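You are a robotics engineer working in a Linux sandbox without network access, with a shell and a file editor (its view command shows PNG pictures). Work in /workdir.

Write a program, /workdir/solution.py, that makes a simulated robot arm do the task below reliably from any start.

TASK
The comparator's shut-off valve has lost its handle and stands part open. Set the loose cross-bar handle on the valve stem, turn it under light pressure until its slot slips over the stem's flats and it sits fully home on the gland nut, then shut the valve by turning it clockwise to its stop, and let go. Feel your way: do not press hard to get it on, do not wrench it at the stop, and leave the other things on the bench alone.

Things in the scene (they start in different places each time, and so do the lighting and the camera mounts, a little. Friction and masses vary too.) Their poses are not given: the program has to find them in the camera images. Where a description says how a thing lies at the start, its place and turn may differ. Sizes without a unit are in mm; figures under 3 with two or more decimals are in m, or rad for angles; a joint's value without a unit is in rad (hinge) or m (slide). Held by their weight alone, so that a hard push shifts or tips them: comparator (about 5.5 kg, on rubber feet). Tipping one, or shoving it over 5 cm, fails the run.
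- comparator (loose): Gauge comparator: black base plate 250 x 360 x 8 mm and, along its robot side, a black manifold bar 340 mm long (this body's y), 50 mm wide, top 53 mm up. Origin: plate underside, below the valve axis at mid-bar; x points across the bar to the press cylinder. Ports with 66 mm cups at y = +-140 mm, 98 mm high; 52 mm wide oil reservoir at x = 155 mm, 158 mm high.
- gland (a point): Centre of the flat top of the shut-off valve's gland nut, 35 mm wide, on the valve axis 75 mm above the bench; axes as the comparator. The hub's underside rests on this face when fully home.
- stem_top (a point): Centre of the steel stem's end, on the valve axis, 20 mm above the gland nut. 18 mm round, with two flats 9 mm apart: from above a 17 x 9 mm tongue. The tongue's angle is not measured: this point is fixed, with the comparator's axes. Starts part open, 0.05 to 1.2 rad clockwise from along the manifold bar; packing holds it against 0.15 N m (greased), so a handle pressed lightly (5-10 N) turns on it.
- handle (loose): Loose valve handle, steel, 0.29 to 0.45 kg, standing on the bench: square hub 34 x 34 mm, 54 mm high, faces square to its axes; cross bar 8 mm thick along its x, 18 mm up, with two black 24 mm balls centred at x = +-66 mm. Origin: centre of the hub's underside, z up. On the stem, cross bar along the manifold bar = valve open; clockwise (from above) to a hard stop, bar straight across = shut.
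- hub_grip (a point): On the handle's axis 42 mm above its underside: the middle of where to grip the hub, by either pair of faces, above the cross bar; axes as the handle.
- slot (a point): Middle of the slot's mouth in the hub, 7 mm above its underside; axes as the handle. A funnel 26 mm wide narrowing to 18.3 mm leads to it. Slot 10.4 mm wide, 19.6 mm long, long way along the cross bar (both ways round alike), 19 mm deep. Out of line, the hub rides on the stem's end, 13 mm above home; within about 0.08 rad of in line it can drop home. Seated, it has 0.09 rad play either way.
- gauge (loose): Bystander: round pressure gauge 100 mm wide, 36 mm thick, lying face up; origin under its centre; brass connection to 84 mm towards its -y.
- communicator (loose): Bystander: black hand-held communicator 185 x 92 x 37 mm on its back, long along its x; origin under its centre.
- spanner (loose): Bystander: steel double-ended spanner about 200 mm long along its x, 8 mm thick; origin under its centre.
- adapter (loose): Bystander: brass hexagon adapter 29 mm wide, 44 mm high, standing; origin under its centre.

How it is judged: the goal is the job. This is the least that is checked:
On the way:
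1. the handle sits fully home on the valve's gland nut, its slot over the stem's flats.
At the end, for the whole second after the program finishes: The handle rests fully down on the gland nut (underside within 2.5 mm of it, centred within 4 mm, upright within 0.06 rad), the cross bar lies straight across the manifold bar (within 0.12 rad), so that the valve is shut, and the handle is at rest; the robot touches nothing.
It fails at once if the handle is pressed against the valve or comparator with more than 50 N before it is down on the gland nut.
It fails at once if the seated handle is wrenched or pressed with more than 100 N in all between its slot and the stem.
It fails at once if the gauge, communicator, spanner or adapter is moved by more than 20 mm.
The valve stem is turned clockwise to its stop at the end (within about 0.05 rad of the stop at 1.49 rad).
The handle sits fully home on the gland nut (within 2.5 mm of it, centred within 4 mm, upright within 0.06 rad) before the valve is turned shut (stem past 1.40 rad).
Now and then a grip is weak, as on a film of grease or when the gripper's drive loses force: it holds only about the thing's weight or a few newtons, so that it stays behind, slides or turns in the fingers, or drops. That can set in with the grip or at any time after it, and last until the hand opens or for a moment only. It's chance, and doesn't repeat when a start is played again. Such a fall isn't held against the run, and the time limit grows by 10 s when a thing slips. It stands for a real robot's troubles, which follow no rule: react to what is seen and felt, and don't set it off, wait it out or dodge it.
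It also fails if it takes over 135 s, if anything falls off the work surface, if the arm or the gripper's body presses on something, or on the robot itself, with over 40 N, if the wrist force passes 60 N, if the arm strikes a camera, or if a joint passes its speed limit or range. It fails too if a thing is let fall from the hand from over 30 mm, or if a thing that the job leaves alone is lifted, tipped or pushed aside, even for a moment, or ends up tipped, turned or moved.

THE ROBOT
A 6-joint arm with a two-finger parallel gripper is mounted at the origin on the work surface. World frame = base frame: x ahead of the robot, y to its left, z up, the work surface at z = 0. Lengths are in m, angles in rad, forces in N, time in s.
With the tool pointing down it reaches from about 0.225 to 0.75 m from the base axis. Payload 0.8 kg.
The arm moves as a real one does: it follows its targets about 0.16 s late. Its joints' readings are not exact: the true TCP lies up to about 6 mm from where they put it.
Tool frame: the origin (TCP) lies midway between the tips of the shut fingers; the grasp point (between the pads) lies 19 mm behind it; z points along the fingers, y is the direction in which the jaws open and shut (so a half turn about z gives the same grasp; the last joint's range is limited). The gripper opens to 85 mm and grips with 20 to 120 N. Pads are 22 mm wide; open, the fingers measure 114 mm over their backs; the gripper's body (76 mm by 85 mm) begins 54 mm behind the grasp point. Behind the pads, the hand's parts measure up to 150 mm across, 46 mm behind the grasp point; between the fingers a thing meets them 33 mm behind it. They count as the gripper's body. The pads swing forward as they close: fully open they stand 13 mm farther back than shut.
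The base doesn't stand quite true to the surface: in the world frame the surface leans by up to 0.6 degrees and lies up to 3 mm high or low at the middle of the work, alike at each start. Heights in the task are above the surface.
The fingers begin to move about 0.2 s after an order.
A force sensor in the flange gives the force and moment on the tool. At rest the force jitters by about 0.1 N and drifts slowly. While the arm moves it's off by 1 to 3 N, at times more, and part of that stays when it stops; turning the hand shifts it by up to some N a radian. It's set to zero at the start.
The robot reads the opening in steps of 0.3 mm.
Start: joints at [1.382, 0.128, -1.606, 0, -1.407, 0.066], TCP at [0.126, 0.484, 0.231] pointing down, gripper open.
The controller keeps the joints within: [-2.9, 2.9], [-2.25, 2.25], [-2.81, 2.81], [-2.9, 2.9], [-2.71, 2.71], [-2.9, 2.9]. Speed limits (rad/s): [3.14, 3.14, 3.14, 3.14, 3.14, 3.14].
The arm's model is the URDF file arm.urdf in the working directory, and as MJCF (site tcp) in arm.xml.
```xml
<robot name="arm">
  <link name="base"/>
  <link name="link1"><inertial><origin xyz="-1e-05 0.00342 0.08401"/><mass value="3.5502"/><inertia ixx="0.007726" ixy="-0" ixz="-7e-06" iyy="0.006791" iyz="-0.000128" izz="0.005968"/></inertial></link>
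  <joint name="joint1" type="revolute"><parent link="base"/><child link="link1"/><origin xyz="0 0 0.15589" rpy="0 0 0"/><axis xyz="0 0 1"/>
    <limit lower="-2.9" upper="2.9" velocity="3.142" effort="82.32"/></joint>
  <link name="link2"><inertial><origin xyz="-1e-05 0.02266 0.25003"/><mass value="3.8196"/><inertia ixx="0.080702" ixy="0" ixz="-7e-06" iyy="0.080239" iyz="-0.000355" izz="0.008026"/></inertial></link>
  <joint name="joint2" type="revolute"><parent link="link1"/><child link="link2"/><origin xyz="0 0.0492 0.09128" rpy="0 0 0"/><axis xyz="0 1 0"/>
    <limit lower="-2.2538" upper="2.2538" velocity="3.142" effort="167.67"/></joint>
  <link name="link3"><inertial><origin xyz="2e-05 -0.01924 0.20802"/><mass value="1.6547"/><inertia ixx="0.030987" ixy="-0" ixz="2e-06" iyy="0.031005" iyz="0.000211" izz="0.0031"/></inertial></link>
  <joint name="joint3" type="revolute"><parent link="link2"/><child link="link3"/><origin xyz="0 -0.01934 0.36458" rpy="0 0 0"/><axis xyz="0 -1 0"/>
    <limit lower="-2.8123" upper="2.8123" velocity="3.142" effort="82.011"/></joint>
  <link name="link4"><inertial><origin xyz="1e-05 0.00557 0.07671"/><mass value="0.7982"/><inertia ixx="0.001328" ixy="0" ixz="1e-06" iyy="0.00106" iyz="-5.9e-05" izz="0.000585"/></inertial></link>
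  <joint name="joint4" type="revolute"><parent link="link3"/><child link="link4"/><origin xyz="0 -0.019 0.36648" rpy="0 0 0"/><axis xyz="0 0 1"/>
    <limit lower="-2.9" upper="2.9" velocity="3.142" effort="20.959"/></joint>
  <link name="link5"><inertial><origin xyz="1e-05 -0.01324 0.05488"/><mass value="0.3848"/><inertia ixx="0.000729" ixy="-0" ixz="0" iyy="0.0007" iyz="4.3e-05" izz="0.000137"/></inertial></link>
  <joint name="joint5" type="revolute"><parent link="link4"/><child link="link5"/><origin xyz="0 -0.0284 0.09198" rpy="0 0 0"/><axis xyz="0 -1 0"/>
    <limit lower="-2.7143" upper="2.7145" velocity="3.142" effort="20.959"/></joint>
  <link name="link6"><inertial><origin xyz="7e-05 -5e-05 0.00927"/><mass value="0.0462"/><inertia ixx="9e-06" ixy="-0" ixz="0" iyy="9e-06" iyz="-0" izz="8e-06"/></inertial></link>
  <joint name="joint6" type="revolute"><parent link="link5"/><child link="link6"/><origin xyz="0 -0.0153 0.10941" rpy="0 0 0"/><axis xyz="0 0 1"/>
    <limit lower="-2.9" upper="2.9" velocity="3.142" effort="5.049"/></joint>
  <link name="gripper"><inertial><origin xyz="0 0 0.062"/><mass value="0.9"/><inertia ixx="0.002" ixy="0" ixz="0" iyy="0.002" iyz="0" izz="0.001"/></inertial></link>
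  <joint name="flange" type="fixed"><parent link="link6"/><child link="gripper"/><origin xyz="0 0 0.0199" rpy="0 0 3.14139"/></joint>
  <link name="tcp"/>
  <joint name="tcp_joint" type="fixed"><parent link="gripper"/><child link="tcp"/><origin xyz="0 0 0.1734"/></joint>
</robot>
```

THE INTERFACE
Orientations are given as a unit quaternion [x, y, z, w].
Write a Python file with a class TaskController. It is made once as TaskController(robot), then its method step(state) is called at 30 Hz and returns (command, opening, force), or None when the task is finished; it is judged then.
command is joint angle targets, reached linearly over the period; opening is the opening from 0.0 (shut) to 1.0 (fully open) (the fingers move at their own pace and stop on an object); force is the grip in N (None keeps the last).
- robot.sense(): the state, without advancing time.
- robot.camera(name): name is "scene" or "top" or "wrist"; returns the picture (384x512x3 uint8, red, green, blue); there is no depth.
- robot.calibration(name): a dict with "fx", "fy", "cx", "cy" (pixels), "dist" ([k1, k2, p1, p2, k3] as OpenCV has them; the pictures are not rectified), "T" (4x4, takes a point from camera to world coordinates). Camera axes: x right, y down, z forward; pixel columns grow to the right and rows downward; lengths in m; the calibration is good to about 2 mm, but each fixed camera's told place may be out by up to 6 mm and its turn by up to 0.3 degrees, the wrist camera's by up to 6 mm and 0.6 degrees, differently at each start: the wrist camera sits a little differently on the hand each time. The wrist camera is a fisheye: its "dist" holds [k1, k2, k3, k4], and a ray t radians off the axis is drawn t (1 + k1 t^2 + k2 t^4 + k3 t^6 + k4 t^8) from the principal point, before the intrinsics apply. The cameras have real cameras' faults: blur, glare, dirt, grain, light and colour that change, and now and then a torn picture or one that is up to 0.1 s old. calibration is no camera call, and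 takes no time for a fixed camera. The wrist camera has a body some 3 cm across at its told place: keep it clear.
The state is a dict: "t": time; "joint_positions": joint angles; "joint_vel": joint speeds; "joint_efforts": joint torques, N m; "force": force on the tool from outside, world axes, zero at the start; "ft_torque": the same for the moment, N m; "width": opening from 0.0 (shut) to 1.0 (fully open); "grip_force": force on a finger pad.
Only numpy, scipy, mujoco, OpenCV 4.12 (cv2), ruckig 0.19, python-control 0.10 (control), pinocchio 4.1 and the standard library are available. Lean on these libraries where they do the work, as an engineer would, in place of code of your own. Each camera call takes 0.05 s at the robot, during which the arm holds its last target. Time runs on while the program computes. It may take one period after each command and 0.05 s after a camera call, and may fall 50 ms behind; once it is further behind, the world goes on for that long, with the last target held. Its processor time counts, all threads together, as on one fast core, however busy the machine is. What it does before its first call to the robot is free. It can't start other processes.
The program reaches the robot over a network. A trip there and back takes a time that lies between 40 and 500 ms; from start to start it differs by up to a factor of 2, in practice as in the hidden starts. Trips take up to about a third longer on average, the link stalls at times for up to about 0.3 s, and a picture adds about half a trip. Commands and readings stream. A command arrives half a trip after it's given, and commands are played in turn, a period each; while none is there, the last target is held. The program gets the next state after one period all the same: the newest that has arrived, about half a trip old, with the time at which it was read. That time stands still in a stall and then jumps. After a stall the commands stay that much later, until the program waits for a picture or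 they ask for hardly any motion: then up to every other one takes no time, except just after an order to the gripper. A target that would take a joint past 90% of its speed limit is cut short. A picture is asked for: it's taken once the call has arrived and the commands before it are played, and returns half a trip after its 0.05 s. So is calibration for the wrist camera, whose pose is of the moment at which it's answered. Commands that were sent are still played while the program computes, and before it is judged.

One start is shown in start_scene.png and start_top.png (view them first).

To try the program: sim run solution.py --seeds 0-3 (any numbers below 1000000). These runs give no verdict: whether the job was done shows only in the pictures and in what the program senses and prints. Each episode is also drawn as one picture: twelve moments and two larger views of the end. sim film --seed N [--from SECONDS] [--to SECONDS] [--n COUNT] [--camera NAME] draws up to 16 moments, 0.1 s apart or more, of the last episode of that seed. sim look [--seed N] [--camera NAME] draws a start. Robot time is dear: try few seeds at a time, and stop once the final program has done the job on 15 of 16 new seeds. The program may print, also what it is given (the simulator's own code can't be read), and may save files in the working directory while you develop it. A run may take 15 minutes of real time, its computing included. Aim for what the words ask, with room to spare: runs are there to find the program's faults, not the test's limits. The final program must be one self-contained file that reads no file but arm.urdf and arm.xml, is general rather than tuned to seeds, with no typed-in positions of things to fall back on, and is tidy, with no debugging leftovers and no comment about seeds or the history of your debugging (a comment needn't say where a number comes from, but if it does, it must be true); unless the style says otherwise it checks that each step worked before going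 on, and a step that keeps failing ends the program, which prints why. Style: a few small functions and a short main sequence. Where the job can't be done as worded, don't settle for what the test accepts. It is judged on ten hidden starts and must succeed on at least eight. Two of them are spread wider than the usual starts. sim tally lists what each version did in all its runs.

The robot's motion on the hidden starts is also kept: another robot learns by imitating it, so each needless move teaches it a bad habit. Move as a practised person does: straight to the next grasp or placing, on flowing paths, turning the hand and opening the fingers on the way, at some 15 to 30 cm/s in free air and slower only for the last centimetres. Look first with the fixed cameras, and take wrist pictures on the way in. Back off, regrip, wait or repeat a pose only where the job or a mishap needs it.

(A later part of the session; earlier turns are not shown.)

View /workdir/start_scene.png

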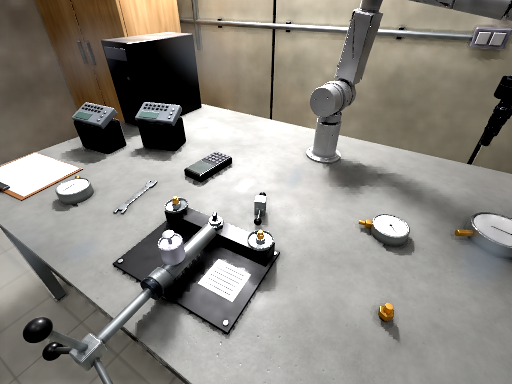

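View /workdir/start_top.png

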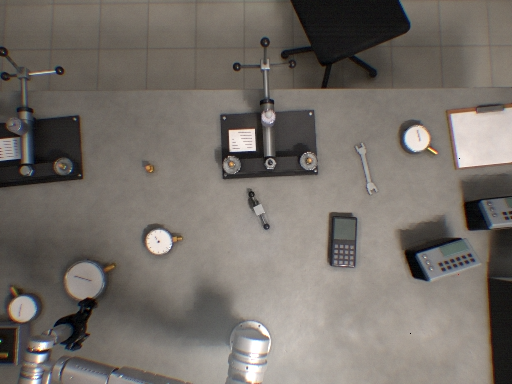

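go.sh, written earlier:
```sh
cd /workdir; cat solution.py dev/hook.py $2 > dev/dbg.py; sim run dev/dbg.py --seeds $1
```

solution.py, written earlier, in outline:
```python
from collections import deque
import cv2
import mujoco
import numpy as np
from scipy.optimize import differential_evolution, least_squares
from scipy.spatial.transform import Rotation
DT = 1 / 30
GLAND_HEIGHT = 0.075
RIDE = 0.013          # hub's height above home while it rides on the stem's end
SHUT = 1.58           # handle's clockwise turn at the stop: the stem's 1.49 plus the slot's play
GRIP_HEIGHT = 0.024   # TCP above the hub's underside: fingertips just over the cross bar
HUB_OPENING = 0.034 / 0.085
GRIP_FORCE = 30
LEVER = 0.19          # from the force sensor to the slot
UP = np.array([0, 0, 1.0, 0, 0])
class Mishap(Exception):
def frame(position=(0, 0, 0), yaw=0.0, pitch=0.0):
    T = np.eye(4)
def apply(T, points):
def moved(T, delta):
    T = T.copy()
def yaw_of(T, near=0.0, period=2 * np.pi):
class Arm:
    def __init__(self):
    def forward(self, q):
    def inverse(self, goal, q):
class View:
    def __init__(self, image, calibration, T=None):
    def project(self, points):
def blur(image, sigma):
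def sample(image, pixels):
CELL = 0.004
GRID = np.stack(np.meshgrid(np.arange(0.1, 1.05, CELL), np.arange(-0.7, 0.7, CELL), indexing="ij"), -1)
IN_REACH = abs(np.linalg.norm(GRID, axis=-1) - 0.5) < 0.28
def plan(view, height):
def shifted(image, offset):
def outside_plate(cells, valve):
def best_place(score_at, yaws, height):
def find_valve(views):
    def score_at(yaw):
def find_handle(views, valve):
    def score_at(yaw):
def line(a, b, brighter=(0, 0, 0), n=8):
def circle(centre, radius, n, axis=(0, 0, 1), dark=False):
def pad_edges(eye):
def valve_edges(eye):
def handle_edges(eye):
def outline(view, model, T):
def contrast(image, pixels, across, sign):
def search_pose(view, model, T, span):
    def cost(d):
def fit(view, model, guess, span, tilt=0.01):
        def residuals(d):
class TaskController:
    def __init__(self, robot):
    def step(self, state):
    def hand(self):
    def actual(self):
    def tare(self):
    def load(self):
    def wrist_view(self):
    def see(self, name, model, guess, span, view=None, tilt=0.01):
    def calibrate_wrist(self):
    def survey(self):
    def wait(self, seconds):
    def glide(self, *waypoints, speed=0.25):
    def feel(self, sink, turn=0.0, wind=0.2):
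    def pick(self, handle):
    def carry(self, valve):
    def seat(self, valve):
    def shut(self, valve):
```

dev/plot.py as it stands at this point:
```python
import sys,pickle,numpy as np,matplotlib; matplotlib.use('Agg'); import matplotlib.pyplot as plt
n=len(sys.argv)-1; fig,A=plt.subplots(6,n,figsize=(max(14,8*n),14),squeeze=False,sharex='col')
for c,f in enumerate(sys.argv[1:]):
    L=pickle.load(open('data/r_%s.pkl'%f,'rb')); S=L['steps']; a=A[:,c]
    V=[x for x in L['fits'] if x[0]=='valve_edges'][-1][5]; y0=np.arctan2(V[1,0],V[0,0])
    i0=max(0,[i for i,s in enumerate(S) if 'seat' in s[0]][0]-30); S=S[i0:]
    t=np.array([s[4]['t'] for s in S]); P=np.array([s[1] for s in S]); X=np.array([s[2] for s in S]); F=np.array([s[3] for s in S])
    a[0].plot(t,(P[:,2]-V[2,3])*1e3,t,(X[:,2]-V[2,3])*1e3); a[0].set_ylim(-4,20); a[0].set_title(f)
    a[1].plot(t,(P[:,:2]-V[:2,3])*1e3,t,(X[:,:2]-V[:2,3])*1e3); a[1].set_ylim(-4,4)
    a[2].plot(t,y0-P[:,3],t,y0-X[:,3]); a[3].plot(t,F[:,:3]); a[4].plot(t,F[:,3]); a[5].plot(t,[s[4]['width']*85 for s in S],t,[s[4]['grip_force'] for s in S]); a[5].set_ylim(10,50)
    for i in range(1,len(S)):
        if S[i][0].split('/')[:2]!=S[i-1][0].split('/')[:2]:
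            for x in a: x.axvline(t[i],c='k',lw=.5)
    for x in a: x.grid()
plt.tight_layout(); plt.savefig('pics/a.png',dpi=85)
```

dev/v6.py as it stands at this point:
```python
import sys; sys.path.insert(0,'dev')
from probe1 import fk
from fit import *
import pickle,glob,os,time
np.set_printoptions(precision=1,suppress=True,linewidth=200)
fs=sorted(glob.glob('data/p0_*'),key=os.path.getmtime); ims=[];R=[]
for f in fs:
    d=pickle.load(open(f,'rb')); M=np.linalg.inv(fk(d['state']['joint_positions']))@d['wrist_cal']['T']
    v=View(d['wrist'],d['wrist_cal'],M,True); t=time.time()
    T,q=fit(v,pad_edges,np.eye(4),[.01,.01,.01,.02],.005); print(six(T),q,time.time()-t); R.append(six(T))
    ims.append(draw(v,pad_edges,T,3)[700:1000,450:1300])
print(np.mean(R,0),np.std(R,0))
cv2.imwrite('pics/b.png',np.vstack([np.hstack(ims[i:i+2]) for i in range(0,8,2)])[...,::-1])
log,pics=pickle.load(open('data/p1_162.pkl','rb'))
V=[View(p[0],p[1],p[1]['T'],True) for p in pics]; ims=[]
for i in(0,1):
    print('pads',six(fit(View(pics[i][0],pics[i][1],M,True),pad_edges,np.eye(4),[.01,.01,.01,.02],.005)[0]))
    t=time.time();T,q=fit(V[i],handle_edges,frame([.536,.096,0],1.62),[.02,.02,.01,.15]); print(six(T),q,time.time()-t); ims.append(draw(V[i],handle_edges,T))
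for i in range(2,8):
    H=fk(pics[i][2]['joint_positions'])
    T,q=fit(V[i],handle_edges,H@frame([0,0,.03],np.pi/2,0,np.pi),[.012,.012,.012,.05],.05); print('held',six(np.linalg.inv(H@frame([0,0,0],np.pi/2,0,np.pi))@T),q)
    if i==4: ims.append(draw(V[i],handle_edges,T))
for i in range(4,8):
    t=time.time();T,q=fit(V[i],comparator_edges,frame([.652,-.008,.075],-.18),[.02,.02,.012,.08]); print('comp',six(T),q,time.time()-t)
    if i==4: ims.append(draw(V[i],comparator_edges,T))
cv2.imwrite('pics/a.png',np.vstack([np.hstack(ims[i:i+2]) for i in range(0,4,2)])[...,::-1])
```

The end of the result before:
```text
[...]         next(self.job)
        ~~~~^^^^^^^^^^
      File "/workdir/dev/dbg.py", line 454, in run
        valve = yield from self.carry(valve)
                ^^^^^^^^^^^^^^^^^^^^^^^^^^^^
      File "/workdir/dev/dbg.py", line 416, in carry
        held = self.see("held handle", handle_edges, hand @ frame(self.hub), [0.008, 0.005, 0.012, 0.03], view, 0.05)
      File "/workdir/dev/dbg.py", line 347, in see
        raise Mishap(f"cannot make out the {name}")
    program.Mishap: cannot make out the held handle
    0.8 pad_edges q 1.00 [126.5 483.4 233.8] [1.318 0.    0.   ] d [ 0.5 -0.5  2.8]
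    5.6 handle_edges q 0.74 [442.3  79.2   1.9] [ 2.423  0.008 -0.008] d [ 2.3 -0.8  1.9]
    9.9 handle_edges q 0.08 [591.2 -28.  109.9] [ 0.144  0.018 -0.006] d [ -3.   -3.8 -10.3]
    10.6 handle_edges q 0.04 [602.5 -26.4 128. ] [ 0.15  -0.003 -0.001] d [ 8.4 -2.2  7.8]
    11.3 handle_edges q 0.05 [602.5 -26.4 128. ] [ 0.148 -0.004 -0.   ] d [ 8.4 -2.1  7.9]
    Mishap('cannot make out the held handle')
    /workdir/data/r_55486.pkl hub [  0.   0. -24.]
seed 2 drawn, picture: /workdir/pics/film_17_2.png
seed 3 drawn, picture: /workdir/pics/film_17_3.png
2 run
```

```bash
cd /workdir; cat > dev/show.py <<'E'
import sys,pickle,numpy as np,cv2; sys.path.insert(0,'.')
import solution as S
ims=[]
for f in sys.argv[1:]:
    L=pickle.load(open('data/r_%s.pkl'%f,'rb'))
    for name,g,cal,Tc,guess,T,q,a,k,st in L['fits'][1:]:
        v=S.View(np.dstack([g]*3),cal,Tc); im=cv2.resize(np.dstack([g]*3),None,fx=1.25,fy=1.25)
        for p in S.outline(v,getattr(S,name),T)[1]: cv2.circle(im,tuple(((p+.5)*1.25-.5).round().astype(int).tolist()),1,(0,0,255),-1)
        cv2.putText(im,'%s %.1f %s %.2f'%(f,st['t'],name,q),(5,20),0,.6,(0,255,255),1); ims.append(im)
while len(ims)%4: ims.append(ims[0]*0)
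cv2.imwrite('pics/b.png',np.vstack([np.hstack(ims[i:i+4]) for i in range(0,len(ims),4)]))
E
python3 dev/show.py 55240 55486; python3 -c "
import pickle,numpy as np
np.set_printoptions(precision=3,suppress=True,linewidth=200)
for s in pickle.load(open('data/r_55240.pkl','rb'))['steps'][85::4]: print(s[0],round(s[4]['t'],2),s[1],s[2],s[3],s[4]['width'],s[4]['grip_force'])"
```

View /workdir/pics/b.png

```text
pick/wait 4.65 [0.536 0.096 0.085 0.06  0.   ] [0.53  0.101 0.087 0.078 0.   ] [ 0.144 -0.045  0.217 -0.035] 0.7990866510538641 0.0
pick/glide 5.36 [0.536 0.096 0.082 0.059 0.   ] [0.536 0.096 0.085 0.06  0.   ] [ 0.07   0.021  0.25  -0.027] 0.7990866510538641 0.0
pick/glide 5.48 [0.535 0.094 0.07  0.053 0.   ] [0.536 0.096 0.085 0.06  0.   ] [ 0.005  0.056  0.118 -0.028] 0.7990866510538641 0.0
pick/glide 5.62 [0.534 0.091 0.053 0.044 0.   ] [0.536 0.096 0.085 0.06  0.   ] [ 0.033 -0.007  0.269 -0.03 ] 0.7990866510538641 0.0
pick/glide 5.75 [0.533 0.089 0.034 0.038 0.   ] [0.536 0.096 0.085 0.06  0.   ] [ 0.037 -0.026  0.373 -0.029] 0.7990866510538641 0.0
pick/glide 5.84 [0.533 0.089 0.017 0.036 0.   ] [0.537 0.096 0.083 0.058 0.   ] [ 0.104  0.032  0.862 -0.026] 0.7990866510538641 0.0
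pick/glide 6.03 [0.533 0.089 0.006 0.036 0.   ] [0.535 0.093 0.066 0.05  0.   ] [ 0.052  0.016  0.614 -0.022] 0.7990866510538641 0.0
pick/glide 6.16 [0.533 0.089 0.003 0.036 0.   ] [0.534 0.091 0.048 0.043 0.   ] [ 0.021 -0.053  0.313 -0.022] 0.7990866510538641 0.0
pick 6.29 [0.533 0.089 0.003 0.036 0.   ] [0.533 0.089 0.03  0.038 0.   ] [-0.024 -0.027  0.228 -0.021] 0.7990866510538641 0.0
pick 6.42 [0.533 0.089 0.003 0.036 0.   ] [0.533 0.089 0.017 0.037 0.   ] [ 0.064 -0.012 -0.14  -0.036] 0.7990866510538641 0.0
pick 6.53 [0.533 0.089 0.003 0.036 0.   ] [0.533 0.089 0.008 0.037 0.   ] [ 0.091  0.028 -0.095 -0.03 ] 0.7990866510538641 0.0
pick 6.68 [0.533 0.089 0.003 0.036 0.   ] [0.533 0.089 0.004 0.037 0.   ] [ 0.056  0.022 -0.301 -0.023] 0.7990866510538641 0.0
pick 6.82 [0.533 0.089 0.003 0.036 0.   ] [0.533 0.089 0.003 0.037 0.   ] [ 0.033  0.017  0.027 -0.021] 0.6176346604215456 0.0
pick 6.94 [0.533 0.089 0.003 0.036 0.   ] [0.533 0.089 0.003 0.037 0.   ] [ 0.101  0.024  1.225 -0.022] 0.3977985948477751 3.7854383408557624
carry/glide 7.03 [0.533 0.089 0.008 0.036 0.   ] [0.533 0.089 0.003 0.037 0.   ] [-0.401  0.751  6.882 -0.026] 0.3908196721311475 35.51957393414341
carry/glide 7.2 [0.533 0.089 0.027 0.036 0.   ] [0.533 0.089 0.003 0.037 0.   ] [-0.145  0.754  2.695 -0.025] 0.3943091334894613 27.559222877025604
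carry/glide 7.33 [0.535 0.086 0.053 0.032 0.   ] [0.533 0.089 0.003 0.037 0.   ] [ 0.061  0.851  1.833 -0.03 ] 0.3943091334894613 14.655184596776962
carry/glide 7.48 [0.543 0.071 0.074 0.009 0.   ] [0.533 0.089 0.004 0.036 0.   ] [ 0.379  0.84  -0.47  -0.041] 0.3943091334894613 14.116042703390121
carry/glide 7.61 [ 0.558  0.047  0.09  -0.029  0.   ] [0.53  0.088 0.013 0.037 0.   ] [ 0.056  0.863 -1.835 -0.017] 0.3943091334894613 10.158931016921997
carry/glide 7.75 [ 0.574  0.021  0.107 -0.068  0.   ] [0.533 0.088 0.037 0.035 0.   ] [-0.028  0.307 -1.558 -0.029] 0.3280093676814988 0.0
carry/glide 7.89 [ 0.584  0.005  0.117 -0.093  0.   ] [0.539 0.08  0.062 0.022 0.   ] [-0.074  0.202  0.325 -0.028] 0.05932084309133488 0.0
carry/glide 8.03 [ 0.586  0.001  0.12  -0.1    0.   ] [ 0.55   0.061  0.081 -0.007  0.   ] [ 0.014  0.195  0.226 -0.032] 0.0 0.0
carry/wait 8.15 [ 0.586  0.001  0.12  -0.1    0.   ] [ 0.564  0.039  0.097 -0.042  0.   ] [ 0.06  -0.008  0.94  -0.03 ] 0.0 0.0
carry/wait 8.24 [ 0.586  0.001  0.12  -0.1    0.   ] [ 0.574  0.023  0.108 -0.067  0.   ] [ 0.151 -0.149  0.037 -0.039] 0.0 0.0
```

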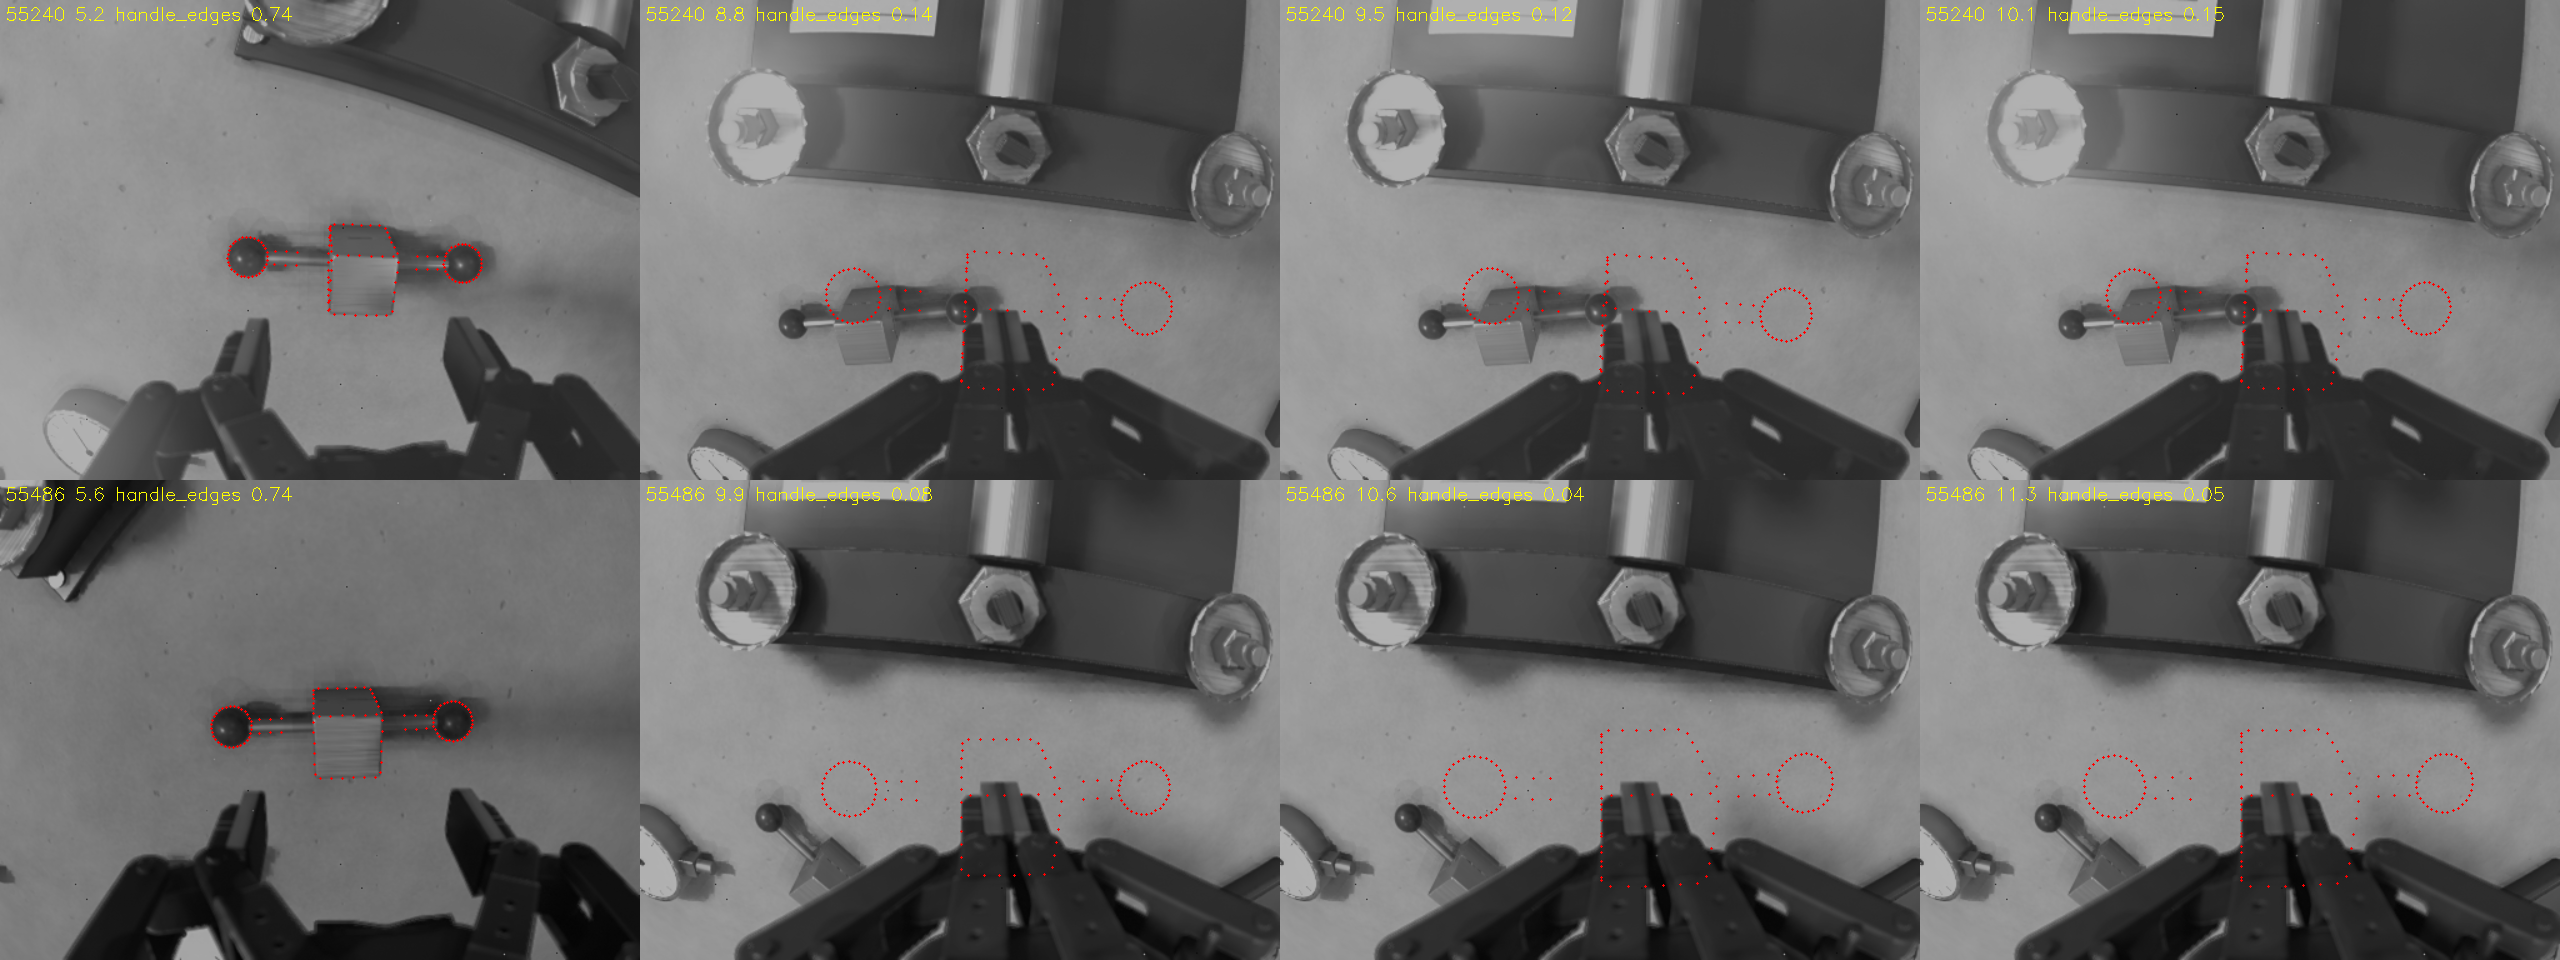

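```bash
cd /workdir; python3 -c "
import pickle,numpy as np
np.set_printoptions(precision=4,suppress=True,linewidth=200)
for f in (55240,55486):
  S=pickle.load(open('data/r_%d.pkl'%f,'rb'))['steps']; i=[k for k,s in enumerate(S) if 'carry' in s[0]][0]
  for s in S[i-5:i+32]: print(s[0],round(s[4]['t'],2),s[2][:3],s[3].round(2),round(s[4]['width']*85,1),round(s[4]['grip_force'],1))"
```

```text
pick 6.82 [0.533  0.0889 0.0034] [ 0.03  0.02  0.03 -0.02] 52.5 0.0
pick 6.86 [0.533  0.0889 0.0033] [ 0.    0.02  0.14 -0.02] 46.3 0.0
pick 6.89 [0.533  0.0888 0.0033] [ 0.01 -0.    0.29 -0.01] 41.2 0.0
pick 6.92 [0.533  0.0888 0.0032] [ 0.06 -0.01  0.34 -0.02] 37.4 0.0
pick 6.94 [0.5331 0.0891 0.0033] [ 0.1   0.02  1.23 -0.02] 33.8 3.8
carry/glide 6.97 [0.5332 0.0888 0.0033] [ 0.06 -0.25  3.42 -0.03] 33.2 35.5
carry/glide 7.0 [0.5332 0.0888 0.0034] [-0.1   0.01  5.61 -0.02] 33.2 35.5
carry/glide 7.0 [0.5332 0.0888 0.0034] [-0.26  0.24  6.92 -0.02] 33.2 35.5
carry/glide 7.03 [0.5332 0.0888 0.0033] [-0.4   0.75  6.88 -0.03] 33.2 35.5
carry/glide 7.07 [0.5332 0.0888 0.0034] [-0.41  0.63  6.94 -0.02] 33.2 35.5
carry/glide 7.15 [0.5331 0.0888 0.0033] [-0.34  0.65  5.83 -0.02] 33.2 35.3
carry/glide 7.17 [0.5332 0.0888 0.0033] [-0.26  0.66  4.54 -0.02] 33.2 35.2
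carry/glide 7.2 [0.5332 0.0888 0.0033] [-0.14  0.75  2.69 -0.03] 33.5 27.6
carry/glide 7.23 [0.5331 0.0888 0.0032] [-0.08  0.7   2.13 -0.03] 33.5 16.9
carry/glide 7.27 [0.5332 0.0888 0.0032] [ 0.03  0.75  1.82 -0.04] 33.5 15.4
carry/glide 7.3 [0.5332 0.0888 0.0032] [ 0.05  0.81  1.94 -0.04] 33.5 14.8
carry/glide 7.33 [0.5331 0.0888 0.0031] [ 0.06  0.85  1.83 -0.03] 33.5 14.7
carry/glide 7.38 [0.5331 0.0888 0.0032] [ 0.09  0.83  1.71 -0.03] 33.5 14.6
carry/glide 7.42 [0.5331 0.0888 0.0031] [ 0.1   0.8   1.58 -0.03] 33.5 14.6
carry/glide 7.45 [0.533  0.0888 0.0032] [ 0.25  0.82  0.69 -0.04] 33.5 14.4
carry/glide 7.48 [0.5325 0.0887 0.0037] [ 0.38  0.84 -0.47 -0.04] 33.5 14.1
carry/glide 7.52 [0.5317 0.0885 0.0048] [ 0.47  0.85 -1.75 -0.04] 33.5 13.6
carry/glide 7.54 [0.5311 0.0884 0.0063] [ 0.38  0.86 -2.21 -0.03] 33.5 12.9
carry/glide 7.58 [0.5306 0.0882 0.0093] [ 0.18  0.93 -2.26 -0.02] 33.5 11.6
carry/glide 7.61 [0.5305 0.0882 0.0134] [ 0.06  0.86 -1.83 -0.02] 33.5 10.2
carry/glide 7.66 [0.531  0.0882 0.0212] [-0.03  0.58 -1.47 -0.02] 33.5 7.8
carry/glide 7.69 [0.5316 0.0883 0.027 ] [-0.03  0.32 -1.33 -0.02] 33.5 10.0
carry/glide 7.72 [0.5322 0.0882 0.0315] [-0.04  0.26 -1.63 -0.02] 32.9 12.0
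carry/glide 7.75 [0.5329 0.0877 0.0375] [-0.03  0.31 -1.56 -0.03] 27.9 0.0
carry/glide 7.78 [0.5338 0.0867 0.0435] [ 0.01  0.29 -1.26 -0.03] 22.5 0.0
carry/glide 7.83 [0.5353 0.0848 0.0509] [ 0.04  0.22 -0.44 -0.03] 15.7 0.0
carry/glide 7.86 [0.5368 0.0825 0.0565] [ 0.01  0.19  0.05 -0.03] 10.4 0.0
carry/glide 7.89 [0.5388 0.0795 0.0618] [-0.07  0.2   0.32 -0.03] 5.0 0.0
carry/glide 7.92 [0.5412 0.0759 0.0668] [-0.1   0.2   0.29 -0.03] 0.9 0.0
carry/glide 7.96 [0.5439 0.0715 0.0715] [-0.07  0.22  0.22 -0.03] 0.0 0.0
carry/glide 7.99 [0.5471 0.0666 0.0762] [-0.01  0.21  0.21 -0.03] 0.0 0.0
carry/glide 8.03 [0.5505 0.0612 0.0809] [ 0.01  0.19  0.23 -0.03] 0.0 0.0
pick 7.32 [0.4426 0.0793 0.0025] [-0.11 -0.18 -0.49 -0.01] 54.9 0.0
pick 7.32 [0.4426 0.0793 0.0025] [-0.13 -0.19 -0.6  -0.01] 54.9 0.0
pick 7.39 [0.4426 0.0793 0.0024] [-0.07 -0.17 -0.47 -0.02] 43.9 0.0
pick 7.42 [0.4425 0.0793 0.0023] [-0.05 -0.18 -0.33 -0.02] 38.9 0.0
pick 7.46 [0.4424 0.0792 0.0023] [-1.09 -1.01  1.86 -0.  ] 33.8 3.4
carry/glide 7.53 [0.4427 0.0792 0.0024] [-1.32 -1.05  3.67 -0.  ] 33.2 34.4
carry/glide 7.56 [0.4427 0.0792 0.0024] [-1.48 -1.04  5.49 -0.  ] 33.2 34.4
carry/glide 7.59 [0.4427 0.0792 0.0024] [-0.6  -0.21  5.26 -0.02] 33.2 34.4
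carry/glide 7.63 [0.4427 0.0792 0.0024] [-0.62 -0.17  5.24 -0.02] 33.2 34.4
carry/glide 7.67 [0.4426 0.0792 0.0023] [-0.39 -0.19  4.34 -0.03] 33.2 34.2
carry/glide 7.7 [0.4426 0.0792 0.0023] [-0.22 -0.27  3.32 -0.03] 33.2 34.1
carry/glide 7.72 [0.4426 0.0792 0.0023] [ 0.1  -0.34  1.61 -0.03] 33.5 21.8
carry/glide 7.76 [0.4426 0.0792 0.0022] [ 0.1  -0.32  1.03 -0.03] 33.8 11.9
carry/glide 7.79 [0.4426 0.0792 0.0022] [ 0.18 -0.16  0.39 -0.03] 33.8 10.5
carry/glide 7.83 [0.4426 0.0792 0.0022] [ 0.17 -0.02  0.6  -0.02] 33.8 9.9
carry/glide 7.83 [0.4426 0.0792 0.0021] [ 0.21  0.05  0.4  -0.03] 33.8 9.9
carry/glide 7.83 [0.4426 0.0792 0.0021] [ 0.24  0.03  0.4  -0.02] 33.8 9.9
carry/glide 7.86 [0.4426 0.0792 0.0021] [ 0.21  0.04  0.38 -0.02] 33.8 9.8
carry/glide 7.89 [0.4426 0.0792 0.0021] [ 0.24  0.08  0.36 -0.02] 33.8 9.8
carry/glide 7.92 [0.4426 0.0792 0.0021] [ 0.25  0.14  0.45 -0.02] 33.8 9.8
carry/glide 8.03 [0.4426 0.0792 0.0021] [ 0.31  0.14  0.45 -0.02] 33.8 9.8
carry/glide 8.07 [0.4426 0.0792 0.0021] [ 0.28  0.14  0.55 -0.02] 33.8 9.8
carry/glide 8.07 [0.4426 0.0792 0.0021] [ 0.28  0.13  0.55 -0.02] 33.8 9.8
carry/glide 8.1 [0.4426 0.0792 0.0021] [ 0.29  0.15  0.45 -0.02] 33.8 9.8
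carry/glide 8.13 [0.4426 0.0792 0.0021] [ 0.42  0.18  0.12 -0.02] 33.8 9.6
carry/glide 8.17 [0.4424 0.0791 0.0023] [ 0.61  0.33 -0.78 -0.01] 33.8 9.5
carry/glide 8.22 [0.4414 0.0789 0.0038] [ 0.71  0.45 -1.72 -0.02] 33.8 9.0
carry/glide 8.25 [0.4406 0.0787 0.0058] [ 0.66  0.52 -2.42 -0.02] 33.8 8.4
carry/glide 8.28 [0.4402 0.0787 0.009 ] [ 0.55  0.49 -2.36 -0.02] 33.8 7.6
carry/glide 8.31 [0.4402 0.0787 0.012 ] [ 0.44  0.4  -2.06 -0.02] 33.8 6.9
carry/glide 8.34 [0.4403 0.0787 0.0167] [ 0.14  0.09 -1.68 -0.02] 33.8 5.8
carry/glide 8.38 [0.4405 0.0787 0.0221] [-0.24 -0.33 -1.55 -0.01] 33.8 5.8
carry/glide 8.41 [0.4409 0.0787 0.0277] [-0.52 -0.62 -1.49 -0.01] 33.5 8.0
carry/glide 8.44 [0.4415 0.0785 0.0335] [-0.45 -0.5  -1.2  -0.02] 30.8 0.0
carry/glide 8.47 [0.4426 0.0782 0.0393] [-0.32 -0.27 -0.73 -0.02] 25.8 0.0
carry/glide 8.51 [0.444  0.0776 0.0449] [-0.22 -0.08 -0.4  -0.02] 20.5 0.0
carry/glide 8.54 [0.4459 0.0766 0.0502] [-0.24 -0.06 -0.29 -0.02] 15.1 0.0
```

```bash
cd /workdir; cat > dev/tmp1.py <<'E'
def _run(self):
        self.calibrate_wrist()
        valve, handle = self.survey()
        for k in range(4):
            yield from self.pick(handle)
            g=self.carry(valve)
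            try:
                while True:
                    next(g); yield
                    if self.state['grip_force']<20: break
            except StopIteration as e:
                valve=e.value; break
            print('weak',self.state['t'])
            yield from self.wait(.8)
        yield from self.seat(valve)
        yield from self.shut(valve)
        self.pose[3] = self.actual()[3]
        self.opening = 0.8
        yield from self.wait(0.6)
        yield from self.glide(self.pose + 0.06 * UP)
        yield from self.wait(0.2)
        self.see("handle", handle_edges, valve @ frame(yaw=-SHUT), [0.005, 0.005, 0.015, 0.2])
TaskController.run=_run
E
bash dev/go.sh 2-4 dev/tmp1.py
```

```text
seed 2: ran (32.55 s, 0.5 s of it while the program computed)
  peaks (forces smoothed over 0.04 s; joint_speed as a share of its limit): {'wrist_N': 9.3, 'joint_speed': 0.28}
  printed:
    0.7 pad_edges q 1.00 [125.9 478.3 230.9] [1.307 0.    0.   ] d [-0.  -5.6 -0.2]
    5.2 handle_edges q 0.74 [532.7  88.8   2.7] [ 0.036 -0.011 -0.006] d [-3.3 -7.2  2.7]
    8.8 handle_edges q 0.86 [586.1   1.8 120.4] [-0.093 -0.004 -0.005] d [-0.1  0.3  0.6]
    8.8 valve_edges q 0.81 [650.6 -15.   79.6] [-0.198  0.007 -0.006] d [-5.4 -7.   4.6]
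    31.0 handle_edges q 0.74 [648.  -16.7  80.5] [-1.688 -0.008 -0.006] d [-2.5 -1.7  0.9]
    /workdir/data/r_55240.pkl hub [ -0.1   0.3 -23.4]
seed 3: ran (37.27 s, 0.47 s of it while the program computed)
  peaks (forces smoothed over 0.04 s; joint_speed as a share of its limit): {'wrist_N': 8.11, 'joint_speed': 0.54}
  printed:
    0.8 pad_edges q 1.00 [126.5 483.4 233.8] [1.318 0.    0.   ] d [ 0.5 -0.5  2.8]
    5.6 handle_edges q 0.72 [442.3  79.3   1.8] [ 2.423  0.007 -0.009] d [ 2.3 -0.7  1.8]
    9.8 handle_edges q 0.81 [593.6 -23.9 120.9] [ 0.154 -0.    -0.001] d [-0.5  0.2  0.8]
    9.8 valve_edges q 0.78 [665.7 -20.9  79.5] [0.046 0.013 0.002] d [ 1.7 -4.9  4.5]
    35.7 handle_edges q 0.78 [664.2 -22.7  79.9] [-1.444 -0.004  0.002] d [-1.5 -1.8  0.4]
    /workdir/data/r_55486.pkl hub [ -0.4   0.3 -23.2]
seed 4: ran (37.13 s, 0.55 s of it while the program computed)
  peaks (forces smoothed over 0.04 s; joint_speed as a share of its limit): {'wrist_N': 7.06, 'joint_speed': 0.57}
  printed:
    0.8 pad_edges q 1.00 [126.6 484.2 226.9] [1.323e+00 1.000e-03 1.000e-03] d [ 0.6  0.3 -4.1]
    5.9 handle_edges q 0.66 [482.4  68.2   1.9] [ 1.69  -0.003 -0.002] d [ 6.4 -7.8  1.9]
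    10.8 handle_edges q 0.78 [560.1 113.4 120.7] [-0.101 -0.003  0.   ] d [1.9 0.3 0.7]
    10.8 valve_edges q 0.84 [631.7 100.4  79. ] [-0.209  0.004  0.   ] d [ 3.7 -3.6  4. ]
    35.6 handle_edges q 0.81 [630.8  99.   79.8] [-1.694  0.     0.009] d [-0.9 -1.4  0.8]
    /workdir/data/r_70112.pkl hub [  1.8   0.5 -23.3]
seed 2 drawn, picture: /workdir/pics/film_20_2.png
seed 3 drawn, picture: /workdir/pics/film_20_3.png
seed 4 drawn, picture: /workdir/pics/film_20_4.png
3 run
```

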